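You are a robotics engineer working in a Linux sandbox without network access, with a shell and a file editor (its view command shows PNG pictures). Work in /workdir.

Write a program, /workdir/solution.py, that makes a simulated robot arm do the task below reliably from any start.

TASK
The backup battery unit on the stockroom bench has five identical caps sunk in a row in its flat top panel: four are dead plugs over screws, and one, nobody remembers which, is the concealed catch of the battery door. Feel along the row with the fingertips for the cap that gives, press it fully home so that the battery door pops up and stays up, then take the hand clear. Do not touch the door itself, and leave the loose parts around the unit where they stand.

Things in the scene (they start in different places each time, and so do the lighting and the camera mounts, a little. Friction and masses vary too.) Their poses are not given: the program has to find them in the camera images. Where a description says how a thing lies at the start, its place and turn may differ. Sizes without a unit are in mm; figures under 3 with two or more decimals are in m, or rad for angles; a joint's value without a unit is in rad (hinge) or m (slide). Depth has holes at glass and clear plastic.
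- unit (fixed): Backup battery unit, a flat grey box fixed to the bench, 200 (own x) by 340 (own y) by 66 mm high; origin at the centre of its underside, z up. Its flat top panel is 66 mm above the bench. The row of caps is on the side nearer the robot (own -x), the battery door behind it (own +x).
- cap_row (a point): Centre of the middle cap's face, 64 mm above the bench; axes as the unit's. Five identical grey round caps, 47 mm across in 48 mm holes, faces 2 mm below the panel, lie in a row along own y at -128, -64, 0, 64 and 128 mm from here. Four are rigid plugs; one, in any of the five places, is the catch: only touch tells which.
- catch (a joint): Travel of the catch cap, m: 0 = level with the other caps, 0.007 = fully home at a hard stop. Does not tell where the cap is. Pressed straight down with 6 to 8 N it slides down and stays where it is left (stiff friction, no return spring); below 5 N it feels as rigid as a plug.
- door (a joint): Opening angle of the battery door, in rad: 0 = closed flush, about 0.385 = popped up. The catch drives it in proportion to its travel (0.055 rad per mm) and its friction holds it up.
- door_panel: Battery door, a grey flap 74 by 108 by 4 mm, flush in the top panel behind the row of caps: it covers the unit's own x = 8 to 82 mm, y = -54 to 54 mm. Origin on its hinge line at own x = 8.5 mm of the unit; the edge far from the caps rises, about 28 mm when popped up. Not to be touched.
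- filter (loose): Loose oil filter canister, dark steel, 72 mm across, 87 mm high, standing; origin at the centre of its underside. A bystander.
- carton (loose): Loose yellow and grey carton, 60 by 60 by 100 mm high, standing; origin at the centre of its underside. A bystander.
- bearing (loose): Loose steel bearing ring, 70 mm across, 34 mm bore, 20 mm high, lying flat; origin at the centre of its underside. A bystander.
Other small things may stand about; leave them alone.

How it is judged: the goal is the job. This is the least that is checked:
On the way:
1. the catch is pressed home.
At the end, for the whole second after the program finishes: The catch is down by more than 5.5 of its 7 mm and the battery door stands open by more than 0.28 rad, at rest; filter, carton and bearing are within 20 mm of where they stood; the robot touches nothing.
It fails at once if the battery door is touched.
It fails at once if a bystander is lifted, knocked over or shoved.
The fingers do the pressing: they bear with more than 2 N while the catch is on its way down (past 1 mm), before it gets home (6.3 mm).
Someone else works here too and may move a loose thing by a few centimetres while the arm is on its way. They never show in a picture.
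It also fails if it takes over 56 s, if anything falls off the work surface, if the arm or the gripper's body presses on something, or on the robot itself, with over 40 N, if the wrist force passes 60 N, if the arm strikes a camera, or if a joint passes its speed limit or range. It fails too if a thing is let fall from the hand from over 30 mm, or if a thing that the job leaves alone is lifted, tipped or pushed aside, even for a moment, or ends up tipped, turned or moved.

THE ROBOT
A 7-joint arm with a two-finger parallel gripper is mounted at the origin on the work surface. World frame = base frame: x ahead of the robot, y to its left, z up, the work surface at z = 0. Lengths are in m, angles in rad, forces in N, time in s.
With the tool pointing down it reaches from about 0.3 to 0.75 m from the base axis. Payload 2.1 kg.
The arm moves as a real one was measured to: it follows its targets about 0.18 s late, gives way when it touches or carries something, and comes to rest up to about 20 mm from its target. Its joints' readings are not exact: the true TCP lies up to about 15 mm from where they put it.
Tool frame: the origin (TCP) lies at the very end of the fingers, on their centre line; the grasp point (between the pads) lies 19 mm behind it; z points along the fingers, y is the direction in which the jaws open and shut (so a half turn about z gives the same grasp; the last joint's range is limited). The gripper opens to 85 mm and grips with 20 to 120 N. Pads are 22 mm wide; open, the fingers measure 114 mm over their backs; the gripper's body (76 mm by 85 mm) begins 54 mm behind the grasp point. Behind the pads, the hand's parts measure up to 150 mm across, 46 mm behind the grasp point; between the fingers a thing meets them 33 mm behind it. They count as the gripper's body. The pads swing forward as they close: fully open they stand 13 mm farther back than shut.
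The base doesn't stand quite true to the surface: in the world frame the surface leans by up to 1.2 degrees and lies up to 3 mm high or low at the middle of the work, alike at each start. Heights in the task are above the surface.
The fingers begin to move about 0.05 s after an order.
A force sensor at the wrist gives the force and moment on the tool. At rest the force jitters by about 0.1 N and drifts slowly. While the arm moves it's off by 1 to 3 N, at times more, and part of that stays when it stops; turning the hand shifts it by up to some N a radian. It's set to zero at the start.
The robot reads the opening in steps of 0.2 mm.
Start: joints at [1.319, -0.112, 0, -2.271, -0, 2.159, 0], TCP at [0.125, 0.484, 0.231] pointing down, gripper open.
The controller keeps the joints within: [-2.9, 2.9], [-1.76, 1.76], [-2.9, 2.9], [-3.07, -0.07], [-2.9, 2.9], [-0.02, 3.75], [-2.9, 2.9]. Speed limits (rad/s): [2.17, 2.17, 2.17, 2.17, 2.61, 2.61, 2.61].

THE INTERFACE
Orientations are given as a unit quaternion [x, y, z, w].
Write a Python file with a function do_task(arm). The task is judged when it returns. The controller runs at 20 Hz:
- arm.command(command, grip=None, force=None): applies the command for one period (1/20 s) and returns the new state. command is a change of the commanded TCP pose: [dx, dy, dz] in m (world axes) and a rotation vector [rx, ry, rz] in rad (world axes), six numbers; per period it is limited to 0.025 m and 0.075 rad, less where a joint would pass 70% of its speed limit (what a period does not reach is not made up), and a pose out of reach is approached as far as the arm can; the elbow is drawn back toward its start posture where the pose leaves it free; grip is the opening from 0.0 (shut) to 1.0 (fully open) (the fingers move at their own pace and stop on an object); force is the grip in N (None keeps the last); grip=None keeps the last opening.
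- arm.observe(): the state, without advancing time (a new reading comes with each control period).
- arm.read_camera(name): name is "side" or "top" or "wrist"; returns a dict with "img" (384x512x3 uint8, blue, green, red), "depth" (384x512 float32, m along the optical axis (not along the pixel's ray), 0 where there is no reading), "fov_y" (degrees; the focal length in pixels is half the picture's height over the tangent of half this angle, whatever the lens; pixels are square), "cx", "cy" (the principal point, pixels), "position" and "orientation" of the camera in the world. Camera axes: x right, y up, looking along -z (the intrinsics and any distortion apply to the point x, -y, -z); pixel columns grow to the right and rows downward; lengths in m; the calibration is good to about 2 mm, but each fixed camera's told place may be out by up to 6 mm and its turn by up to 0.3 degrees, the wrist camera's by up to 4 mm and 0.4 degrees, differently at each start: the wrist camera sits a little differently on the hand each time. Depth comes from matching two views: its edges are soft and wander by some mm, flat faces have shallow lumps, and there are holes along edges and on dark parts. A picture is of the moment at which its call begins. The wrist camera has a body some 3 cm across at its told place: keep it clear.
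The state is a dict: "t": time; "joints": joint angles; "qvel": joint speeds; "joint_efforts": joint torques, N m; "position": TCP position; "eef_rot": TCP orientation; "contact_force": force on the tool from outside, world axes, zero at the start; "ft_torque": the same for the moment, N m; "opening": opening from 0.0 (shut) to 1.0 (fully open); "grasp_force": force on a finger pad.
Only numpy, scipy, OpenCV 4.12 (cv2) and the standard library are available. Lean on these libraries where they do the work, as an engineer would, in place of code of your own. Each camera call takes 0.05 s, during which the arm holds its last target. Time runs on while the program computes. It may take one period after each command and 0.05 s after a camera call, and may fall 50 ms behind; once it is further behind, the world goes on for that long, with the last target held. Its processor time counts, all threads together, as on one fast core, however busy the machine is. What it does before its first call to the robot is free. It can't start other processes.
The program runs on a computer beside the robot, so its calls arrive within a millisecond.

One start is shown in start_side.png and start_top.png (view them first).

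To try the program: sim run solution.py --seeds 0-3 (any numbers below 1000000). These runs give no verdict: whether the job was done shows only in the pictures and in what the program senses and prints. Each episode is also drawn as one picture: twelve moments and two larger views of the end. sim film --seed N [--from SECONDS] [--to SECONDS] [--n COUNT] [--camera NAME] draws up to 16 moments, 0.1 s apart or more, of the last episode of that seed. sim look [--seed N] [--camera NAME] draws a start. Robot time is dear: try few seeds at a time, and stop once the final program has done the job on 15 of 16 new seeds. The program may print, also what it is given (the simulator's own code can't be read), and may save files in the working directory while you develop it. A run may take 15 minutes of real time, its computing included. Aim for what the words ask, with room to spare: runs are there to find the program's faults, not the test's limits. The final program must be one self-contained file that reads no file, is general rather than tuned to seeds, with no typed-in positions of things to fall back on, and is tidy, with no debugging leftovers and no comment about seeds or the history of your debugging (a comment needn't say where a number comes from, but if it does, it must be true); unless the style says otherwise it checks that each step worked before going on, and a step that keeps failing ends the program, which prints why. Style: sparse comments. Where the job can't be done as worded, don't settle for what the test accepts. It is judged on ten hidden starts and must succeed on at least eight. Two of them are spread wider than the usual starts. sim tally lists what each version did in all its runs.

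View /workdir/start_side.png

View /workdir/start_top.png

```bash
cd /workdir; ls -la; sim --help; nproc; python3 -V
```

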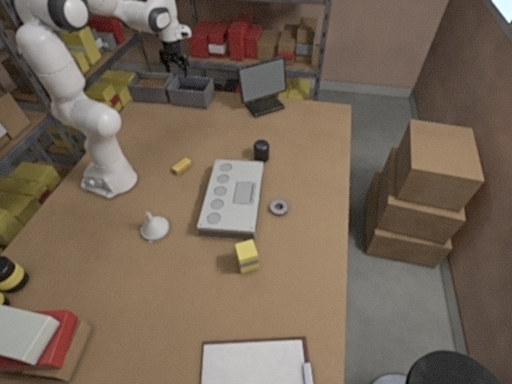

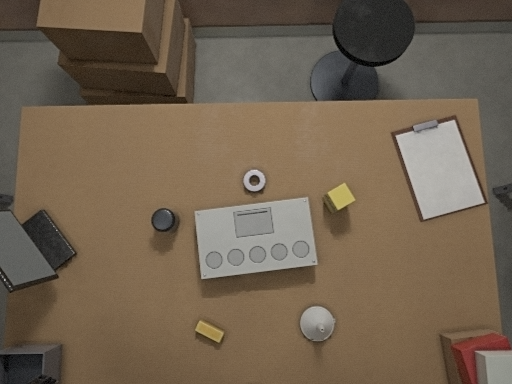

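```text
total 536
drwxr-xr-x  3 agent agent   4096 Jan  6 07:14 .
drwxr-xr-x 23 root  root    4096 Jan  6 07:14 ..
drwxr-xr-x  2 agent agent   4096 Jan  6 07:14 pics
-rw-r--r--  1 agent agent 278188 Jan  1  1970 start_side.png
-rw-r--r--  1 agent agent 256967 Jan  1  1970 start_top.png
usage: sim [-h] {run,look,film,tally} ...

positional arguments:
  {run,look,film,tally}

options:
  -h, --help            show this help message and exit
4
Python 3.13.15
```

```bash
cd /workdir; sim run --help; sim look --help; sim film --help; ls pics; python3 -c "import cv2,scipy,numpy;print(cv2.__version__,scipy.__version__,numpy.__version__)"; python3 -c "import matplotlib"; for s in 1 2 3 4 5 6; do sim look --seed $s --camera top; done; sim look --seed 1 --camera wrist
```

```text
usage: sim run [-h] [--seeds SEEDS] [--film] program

positional arguments:
  program

options:
  -h, --help     show this help message and exit
  --seeds SEEDS
  --film
usage: sim look [-h] [--seed SEED] [--camera CAMERA]

options:
  -h, --help       show this help message and exit
  --seed SEED
  --camera CAMERA
usage: sim film [-h] [--seed SEED] [--from START] [--to STOP] [--n N]
                [--camera CAMERA]

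options:
  -h, --help       show this help message and exit
  --seed SEED
  --from START
  --to STOP
  --n N
  --camera CAMERA
4.12.0 1.16.1 2.3.5
picture: /workdir/pics/look_1.png
picture: /workdir/pics/look_2.png
picture: /workdir/pics/look_3.png
picture: /workdir/pics/look_4.png
picture: /workdir/pics/look_5.png
picture: /workdir/pics/look_6.png
picture: /workdir/pics/look_7.png
Traceback (most recent call last):
  File "<string>", line 1, in <module>
    import matplotlib
ModuleNotFoundError: No module named 'matplotlib'
```

```bash
cd /workdir; python3 -c "
import cv2,numpy as np
im=[cv2.imread(f'pics/look_{i}.png') for i in range(1,8)]
print([i.shape for i in im])
cv2.imwrite('m.png',np.vstack([np.hstack(im[:3]),np.hstack(im[3:6])]))"
```

View /workdir/m.png

View /workdir/pics/look_7.png

```text
[(384, 512, 3), (384, 512, 3), (384, 512, 3), (384, 512, 3), (384, 512, 3), (384, 512, 3), (384, 512, 3)]
```

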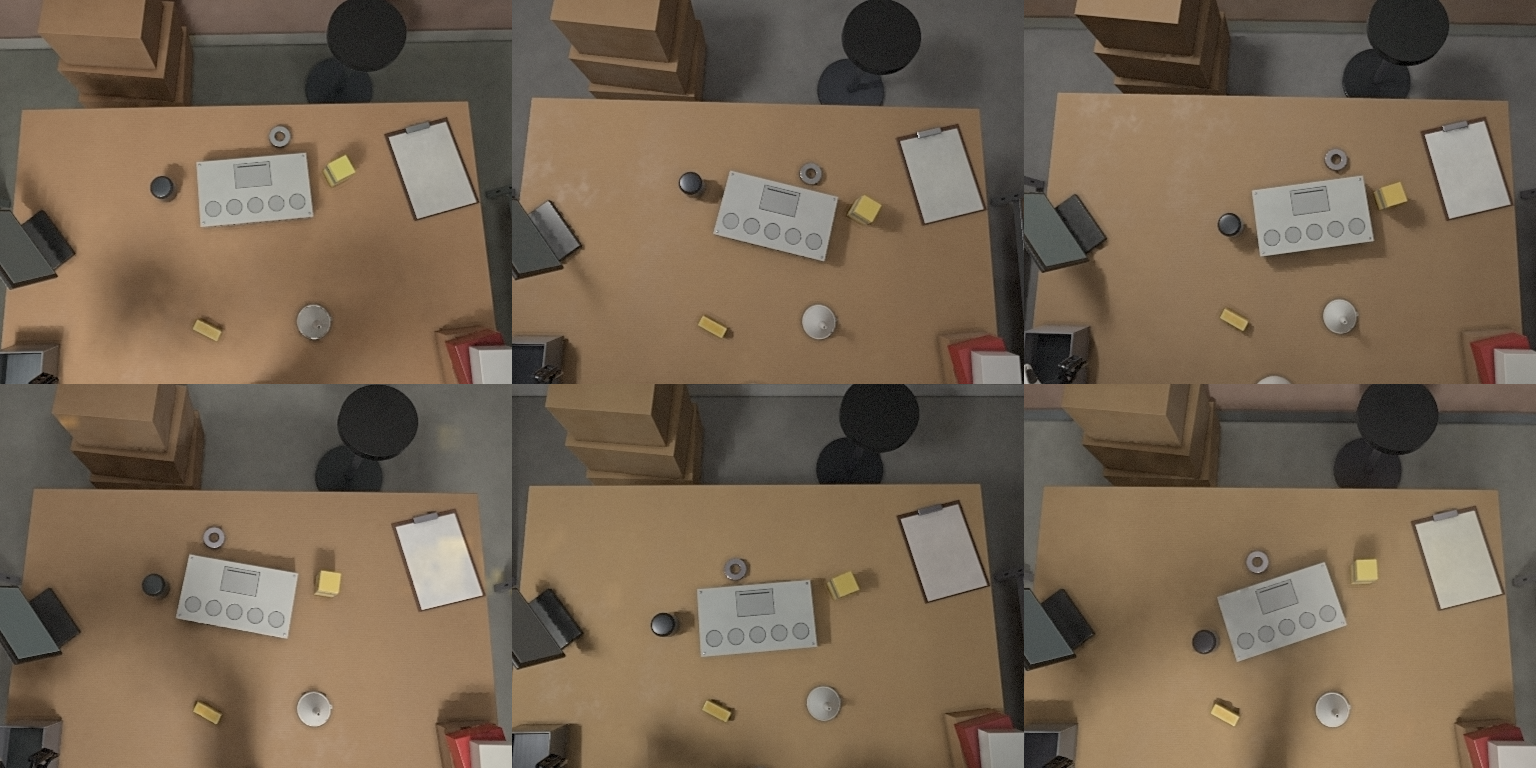

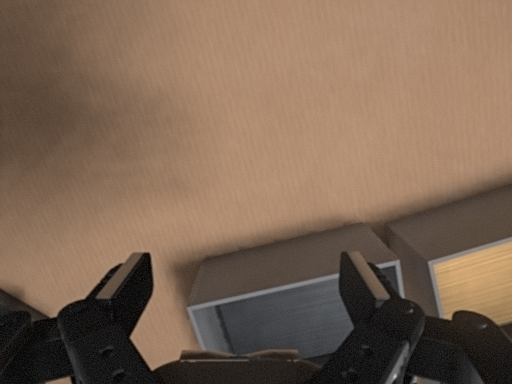

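```bash
cd /workdir; mkdir -p d; cat > grab.py <<'E'
import pickle,time,numpy as np
def do_task(arm):
    s=arm.observe(); print(s)
    d={n:arm.read_camera(n) for n in ("top","side","wrist")}
    for n in d: print(n,{k:v for k,v in d[n].items() if k not in("img","depth")})
    for i in range(25): s=arm.command([0]*6,grip=0.0)
    d['w2']=arm.read_camera('wrist'); d['s']=s; print(s)
    pickle.dump(d,open(f'd/g{time.time_ns()}.pkl','wb'))
E
sim run grab.py --seeds 0-2; ls d
```

```text
seed 0: ran (2.75 s)
  peaks (forces smoothed over 0.04 s; joint_speed as a share of its limit): {'wrist_N': 0.09, 'joint_speed': 0.0}
  printed:
    {'t': 0.0, 'joints': array([ 1.31899558e+00, -1.04784341e-01,  8.37875366e-06, -2.27033023e+00,
           -1.82004226e-07,  2.15922242e+00,  8.16043585e-06]), 'qvel': array([-1.49360089e-03, -3.81036393e-04, -1.23030932e-03,  1.75070787e-05,
            8.14414878e-04,  3.27906645e-03,  2.51054720e-04]), 'joint_efforts': array([-3.94704466e-01, -2.71250226e+01, -5.25637123e-01,  2.29599535e+01,
            5.74677724e-01,  2.60806094e+00, -1.57708971e-02]), 'position': array([0.12444795, 0.48375829, 0.22812294]), 'eef_rot': array([ 0.79029601,  0.61271708, -0.00249838,  0.00193768]), 'contact_force': array([0., 0., 0.]), 'ft_torque': array([-0.00147392, -0.00095338, -0.002217  ]), 'grasp_force': 0.0, 'opening': 0.9996955503512879}
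    top {'fov_y': 53.07984910293962, 'cx': 252.81447564941945, 'cy': 195.34162665213645, 'position': array([ 0.46104236, -0.02102229,  1.19951753]), 'orientation': array([-0.05103757,  0.05300857,  0.70769371, -0.70267693])}
    side {'fov_y': 63.71121925428328, 'cx': 258.4389638573189, 'cy': 189.06689532593413, 'position': array([ 0.78033536, -0.73558943,  0.94000433]), 'orientation': array([0.33948876, 0.03813439, 0.09154487, 0.93536767])}
    wrist {'fov_y': 62.675258627745144, 'cx': 255.07089462468468, 'cy': 194.36113855191235, 'position': array([0.10531818, 0.41554373, 0.37012692]), 'orientation': array([-0.0174156 , -0.139025  ,  0.98233425,  0.12404908])}
    {'t': 1.4, 'joints': array([ 1.31900375e+00, -1.04789244e-01, -1.09963434e-08, -2.27032586e+00,
           -1.22628626e-06,  2.15923748e+00,  1.33149601e-06]), 'qvel': array([ 0.00014457, -0.00122097,  0.00080645,  0.00174234, -0.0004708 ,
           -0.00055638,  0.00051208]), 'joint_efforts': array([ -0.38547679, -27.12279029,  -0.52497991,  22.96237128,
             0.57294125,   2.60089519,  -0.03236417]), 'position': array([0.12444978, 0.48376465, 0.22812866]), 'eef_rot': array([ 0.79029383,  0.61271996, -0.00248878,  0.00193022]), 'contact_force': array([ 0.08044089,  0.02708072, -0.12697848]), 'ft_torque': array([-0.00276942,  0.0022091 , -0.00219054]), 'grasp_force': 0.0, 'opening': 0.0}
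seed 1: ran (2.75 s)
  peaks (forces smoothed over 0.04 s; joint_speed as a share of its limit): {'wrist_N': 0.09, 'joint_speed': 0.0}
  printed:
    {'t': 0.0, 'joints': array([ 1.31900085e+00, -1.04779508e-01,  1.02529840e-06, -2.27033548e+00,
            1.30751058e-06,  2.15923637e+00, -2.26173359e-06]), 'qvel': array([-0.00125419,  0.00022699,  0.00189329,  0.00143386,  0.00101993,
            0.00203633,  0.00072011]), 'joint_efforts': array([-3.93300438e-01, -2.71145753e+01, -5.20614722e-01,  2.29723898e+01,
            5.83984051e-01,  2.61207343e+00, -1.59344738e-02]), 'position': array([0.12444889, 0.48375926, 0.22811937]), 'eef_rot': array([ 0.7902937 ,  0.61272007, -0.00249748,  0.00193569]), 'contact_force': array([0., 0., 0.]), 'ft_torque': array([ 0.00218776, -0.0050055 ,  0.00148093]), 'grasp_force': 0.0, 'opening': 0.9996955503512879}
    top {'fov_y': 53.07984910293962, 'cx': 252.81447564941945, 'cy': 195.34162665213645, 'position': array([ 0.44385258, -0.01044224,  1.22083212]), 'orientation': array([-0.05575936,  0.05436861,  0.71205633, -0.69778989])}
    side {'fov_y': 63.71121925428328, 'cx': 258.4389638573189, 'cy': 189.06689532593413, 'position': array([ 0.78011727, -0.72125541,  0.95442246]), 'orientation': array([0.33369734, 0.04433817, 0.07487537, 0.93865536])}
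    wrist {'fov_y': 62.675258627745144, 'cx': 255.07089462468468, 'cy': 194.36113855191235, 'position': array([0.10532219, 0.41554222, 0.37012783]), 'orientation': array([-0.0174156 , -0.139025  ,  0.98233425,  0.12404908])}
    {'t': 1.4, 'joints': array([ 1.31899295e+00, -1.04788569e-01, -9.38116336e-06, -2.27033059e+00,
           -2.42214467e-06,  2.15922950e+00, -1.86746848e-06]), 'qvel': array([ 1.56124397e-03,  7.03520134e-04, -8.77974965e-04, -3.89168700e-04,
            1.03875855e-03, -3.10607988e-05,  2.60622382e-04]), 'joint_efforts': array([-3.83519475e-01, -2.71215954e+01, -5.28594302e-01,  2.29671248e+01,
            5.63434708e-01,  2.60734441e+00, -2.64001265e-02]), 'position': array([0.12445855, 0.48375792, 0.2281255 ]), 'eef_rot': array([ 0.79029878,  0.61271353, -0.00249409,  0.00193429]), 'contact_force': array([-0.09620593, -0.08453041,  0.16151331]), 'ft_torque': array([-0.00116719,  0.00208564, -0.00253135]), 'grasp_force': 0.0, 'opening': 0.0}
seed 2: ran (2.75 s)
  peaks (forces smoothed over 0.04 s; joint_speed as a share of its limit): {'wrist_N': 0.09, 'joint_speed': 0.0}
  printed:
    {'t': 0.0, 'joints': array([ 1.31900795e+00, -1.04779328e-01,  4.41658097e-06, -2.27033072e+00,
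           -4.42922169e-06,  2.15924060e+00,  1.25230416e-06]), 'qvel': array([ 0.00116421,  0.00088022,  0.00110676, -0.00117607,  0.00081782,
            0.00120095,  0.00021402]), 'joint_efforts': array([-3.94892940e-01, -2.71241648e+01, -5.36229047e-01,  2.29598395e+01,
            5.77539875e-01,  2.60876998e+00, -2.70713104e-02]), 'position': array([0.12444568, 0.48376339, 0.22812179]), 'eef_rot': array([ 0.7902906 ,  0.61272409, -0.00249242,  0.00193503]), 'contact_force': array([0., 0., 0.]), 'ft_torque': array([ 0.00055098,  0.0028745 , -0.00156556]), 'grasp_force': 0.0, 'opening': 0.9996955503512879}
    top {'fov_y': 53.07984910293962, 'cx': 252.81447564941945, 'cy': 195.34162665213645, 'position': array([0.4553599 , 0.00651492, 1.22596433]), 'orientation': array([ 0.04408574, -0.06267776, -0.69903715,  0.71096766])}
    side {'fov_y': 63.71121925428328, 'cx': 258.4389638573189, 'cy': 189.06689532593413, 'position': array([ 0.77671584, -0.71731645,  0.97623091]), 'orientation': array([0.32131486, 0.03223441, 0.08825026, 0.94230016])}
    wrist {'fov_y': 62.675258627745144, 'cx': 255.07089462468468, 'cy': 194.36113855191235, 'position': array([0.10532562, 0.41554472, 0.37013005]), 'orientation': array([-0.0174156 , -0.139025  ,  0.98233425,  0.12404908])}
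    {'t': 1.4, 'joints': array([ 1.31900876e+00, -1.04777456e-01, -5.07559932e-07, -2.27033132e+00,
           -2.73175260e-06,  2.15923307e+00, -1.01908808e-06]), 'qvel': array([ 0.00023041, -0.00073557,  0.00054719,  0.00144932,  0.00105902,
           -0.00028506, -0.00040901]), 'joint_efforts': array([ -0.38300509, -27.12358986,  -0.53241617,  22.95830242,
             0.57688584,   2.61054518,  -0.03696737]), 'position': array([0.12444667, 0.48376049, 0.22811993]), 'eef_rot': array([ 0.79029144,  0.61272298, -0.00249697,  0.00193732]), 'contact_force': array([0.01229769, 0.14617168, 0.01085453]), 'ft_torque': array([ 0.00183803,  0.00356322, -0.00022887]), 'grasp_force': 0.0, 'opening': 0.0}
seed 0 drawn, picture: /workdir/pics/film_3_0.png
seed 1 drawn, picture: /workdir/pics/film_3_1.png
seed 2 drawn, picture: /workdir/pics/film_3_2.png
3 run
g1799219745344735383.pkl
g1799219745433183776.pkl
g1799219746178485179.pkl
```

```bash
cd /workdir; cat > v.py <<'E'
import pickle,glob,cv2,numpy as np
from scipy.spatial.transform import Rotation as R
def cloud(c):
    h,w=c['depth'].shape; f=h/2/np.tan(np.radians(c['fov_y'])/2)
    u,v=np.meshgrid(np.arange(w),np.arange(h)); z=c['depth']
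    p=np.stack([(u-c['cx'])/f*z,-(v-c['cy'])/f*z,-z],-1)
    return p@R.from_quat(c['orientation']).as_matrix().T+c['position']
def col(z,a,b): return cv2.applyColorMap(np.clip((z-a)/(b-a)*255,0,255).astype('u1'),cv2.COLORMAP_TURBO)
if __name__=='__main__':
  rows=[]
  for f in sorted(glob.glob('d/g*')):
    d=pickle.load(open(f,'rb'))
    rows.append(np.hstack([col(cloud(d['top'])[...,2],-.02,.12),d['w2']['img'],col(d['w2']['depth'],.08,.2)]))
    Rt=R.from_quat(d['s']['eef_rot']); print(Rt.inv().apply(d['w2']['position']-d['s']['position']),(Rt.inv()*R.from_quat(d['w2']['orientation'])).as_matrix().round(4))
  cv2.imwrite('m.png',np.vstack(rows))
E
python3 v.py
```

View /workdir/m.png

```text
[-0.07172474 -0.00152306 -0.14155966] [[-6.000e-04 -9.590e-01 -2.835e-01]
 [-1.000e+00  5.000e-04  4.000e-04]
 [-3.000e-04  2.835e-01 -9.590e-01]]
[-0.0717273  -0.00153637 -0.14155243] [[-6.000e-04 -9.590e-01 -2.835e-01]
 [-1.000e+00  5.000e-04  4.000e-04]
 [-3.000e-04  2.835e-01 -9.590e-01]]
[-0.07172923 -0.00153162 -0.1415493 ] [[-6.000e-04 -9.590e-01 -2.835e-01]
 [-1.000e+00  5.000e-04  4.000e-04]
 [-3.000e-04  2.835e-01 -9.590e-01]]
```

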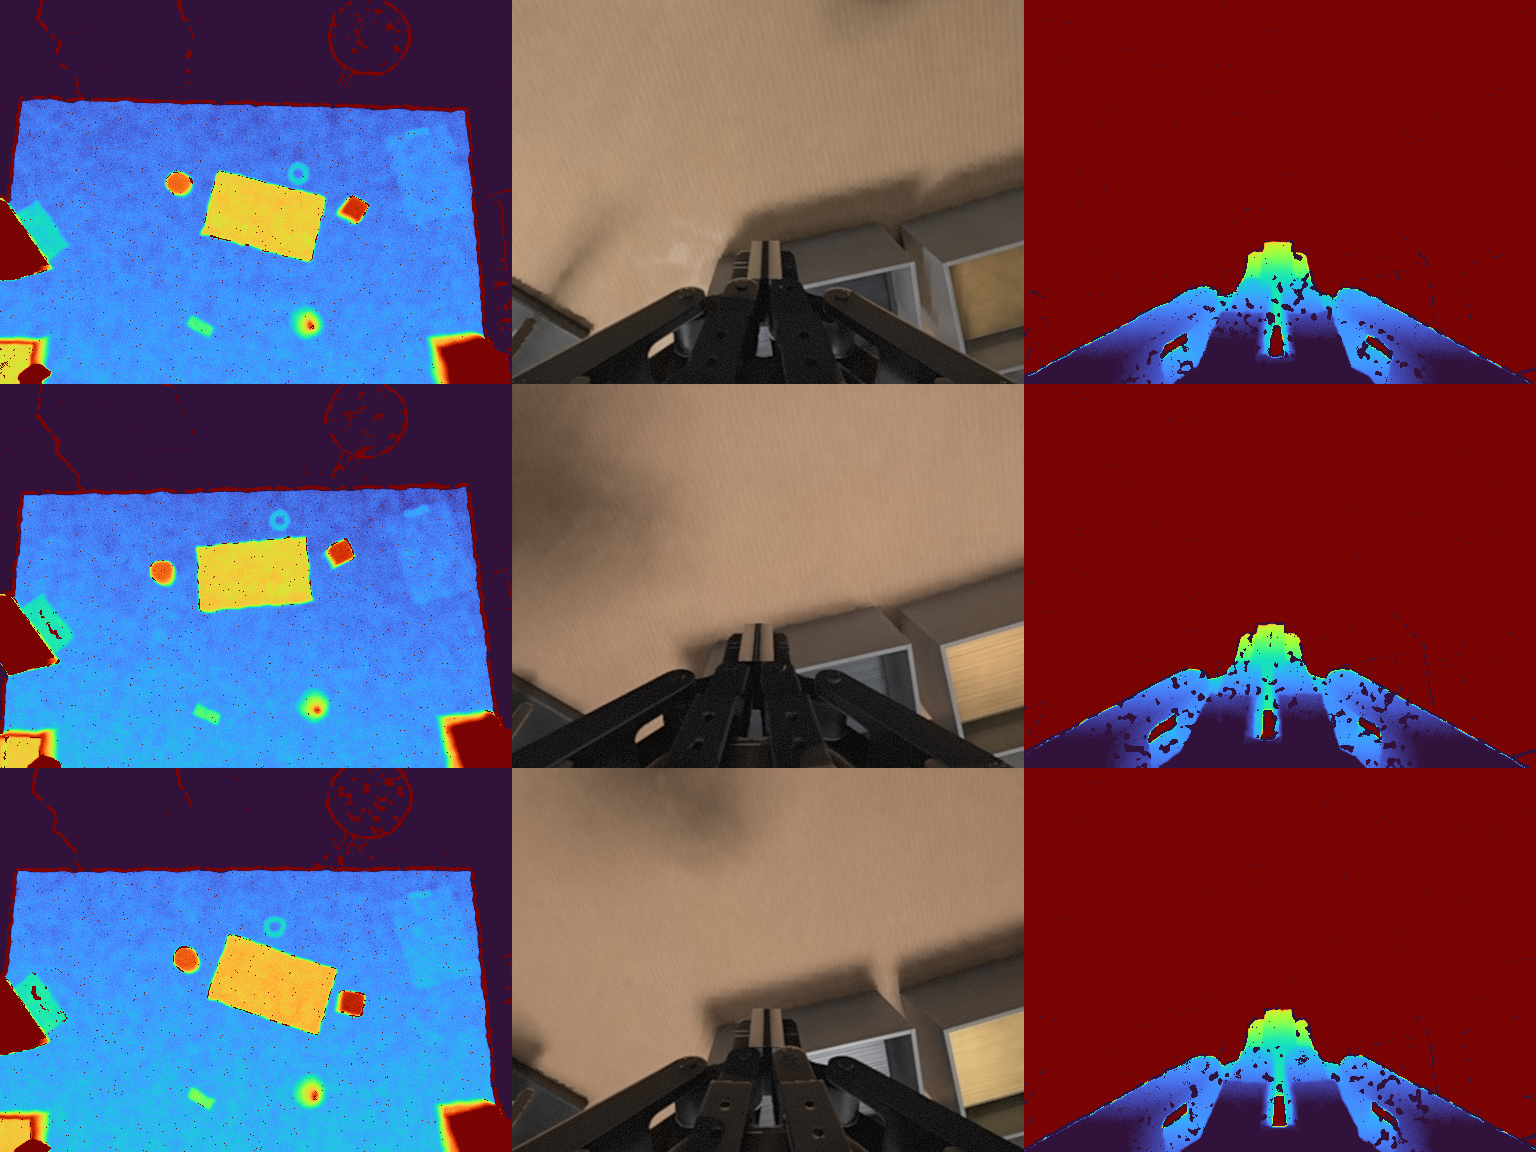

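```bash
cd /workdir; cat > t1.py <<'E'
from v import *
rows=[]
for f in sorted(glob.glob('d/g*')):
    d=pickle.load(open(f,'rb')); c=d['w2']
    P=(cloud(c)-d['s']['position'])@R.from_quat(d['s']['eef_rot']).as_matrix()*1e3
    ok=(c['depth']>0)&(c['depth']<.19)
    print(f)
    for z in range(6,-50,-3):
        m=ok&(abs(P[...,2]-z)<1.5)&(abs(P[...,1])<60)
        if m.sum()>5: print(z,m.sum(),np.percentile(P[m][:,0],[5,50,95]).round(1),np.percentile(P[m][:,1],[1,50,99]).round(1))
    rows.append(np.hstack([cv2.resize(x[220:320,200:310],None,fx=4,fy=4,interpolation=0) for x in (c['img'],col(c['depth'],.11,.18))]))
cv2.imwrite('m.png',np.vstack(rows))
E
python3 t1.py
```

View /workdir/m.png

```text
d/g1799219745344735383.pkl
6 6 [-2.5 -1.6  3.4] [-6.6  4.8 13.6]
3 9 [-4.5 -0.7 35.9] [-48.6   2.4  14.1]
0 22 [-6.  -5.  51.8] [-12.2   1.6  58.1]
-3 34 [-6.9 -2.2 29. ] [-32.2   2.5  36.2]
-6 81 [-7.8 -7.1  3. ] [-18.9  -0.6  25.7]
-9 118 [-7.9 -7.   0.4] [-15.1   0.8  12.7]
-12 135 [-8.  -6.5 11.6] [-40.4   2.   45.9]
-15 183 [-8.  -5.1  2.7] [-53.9  -0.2  43.2]
-18 221 [-8.  -4.5  9. ] [-42.8  -0.7  44.7]
-21 218 [-7.9 -5.1  3. ] [-39.6  -1.1  28.7]
-24 216 [-7.9 -4.5 -0.6] [-21.2  -2.   15.2]
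-27 227 [-8.  -6.9  1.6] [-41.3   0.1  30.1]
-30 192 [-8.  -7.1 19.9] [-47.7  -1.2  47.8]
-33 198 [-8.1 -7.3 15. ] [-39.   -0.4  47.1]
-36 459 [-7.8 -4.1 12.7] [-43.3  -0.4  45.3]
-39 218 [-9.  -4.5 16.2] [-44.9   0.7  51.2]
-42 391 [-10.1  -7.4  15.1] [-43.1   1.4  39. ]
-45 719 [-10.2  -7.9   9.5] [-39.8   1.6  40.3]
-48 914 [-9.7 -8.2 11.1] [-37.4   2.2  38.9]
d/g1799219745433183776.pkl
6 11 [-4.   1.2 14.3] [-12.    2.   40.6]
3 15 [-5.3  0.7 32. ] [-8.5  8.8 38.9]
0 7 [-5.9 -4.9 12.4] [-11.   -3.5  22.3]
-3 35 [-7.9 -5.2 28.4] [-45.2   1.3  30. ]
-6 61 [-8.6 -8.  16.5] [-20.1   1.2  26.7]
-9 106 [-8.9 -8.2 11. ] [-32.1   2.1  18.6]
-12 155 [-9.1 -5.6  4.4] [-32.7   0.2  17.1]
-15 185 [-9.3 -5.5  7. ] [-36.3   1.5  20.3]
-18 189 [-9.5 -5.3  5.7] [-41.9   2.3  18.7]
-21 230 [-9.3 -6.4  6.9] [-36.7   2.6  37.9]
-24 220 [-9.2 -8.   3.3] [-11.5   3.2  48.1]
-27 245 [-8.9 -6.  20.3] [-46.9   3.3  43.7]
-30 189 [-8.8 -8.2 19.7] [-37.4   3.6  47.9]
-33 164 [-9.  -8.4 24.3] [-38.7   3.1  52.7]
-36 445 [-9.  -5.7 12.9] [-35.    3.   39.3]
-39 285 [-9.6 -3.6 11.5] [-39.2   2.5  44.5]
-42 299 [-10.9  -8.1  15. ] [-38.9   4.   47.5]
-45 619 [-11.3  -9.3   7.9] [-35.3   4.2  40.1]
-48 936 [-11.   -9.4   9.7] [-35.9   5.2  44.6]
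d/g1799219746178485179.pkl
6 10 [-0.2  3.6 26.1] [-15.9   7.4  32.3]
3 10 [-3.8  0.6 45.5] [-12.1   2.1  32.6]
0 13 [-6.  -5.3 33.2] [-56.8  -3.   17.5]
-3 24 [-7.5 -2.1 50. ] [-20.3  -1.3  48.1]
-6 43 [-8.4 -3.7 37.9] [-31.8  -0.2  42.5]
-9 108 [-8.7 -8.1 13.2] [-18.9   0.   18.1]
-12 157 [-8.8 -7.5 -2.2] [-22.7  -1.6  11.9]
-15 186 [-8.8 -7.3 17.6] [-51.4  -0.7  44.8]
-18 207 [-8.7 -5.9  8.1] [-46.1  -0.7  34.2]
-21 199 [-8.6 -6.1  8.6] [-50.4  -1.6  25.2]
-24 217 [-8.8 -6.2 10.2] [-41.6  -1.2  38.8]
-27 251 [-8.8 -5.1 12.2] [-50.2   0.   37.3]
-30 237 [-8.9 -7.9  1.9] [-33.4  -1.6  35.3]
-33 202 [-8.9 -8.1 22.2] [-43.8  -1.   37.6]
-36 273 [-8.8 -7.6 16.7] [-42.4  -1.6  38.2]
-39 459 [-8.9 -3.4 11.7] [-44.4  -1.6  26.3]
-42 274 [-10.6  -6.9  14.8] [-44.1  -3.1  44.2]
-45 545 [-11.1  -8.7  10. ] [-42.   -3.1  44.9]
-48 901 [-10.9  -9.   10.2] [-40.6   0.6  36.5]
```

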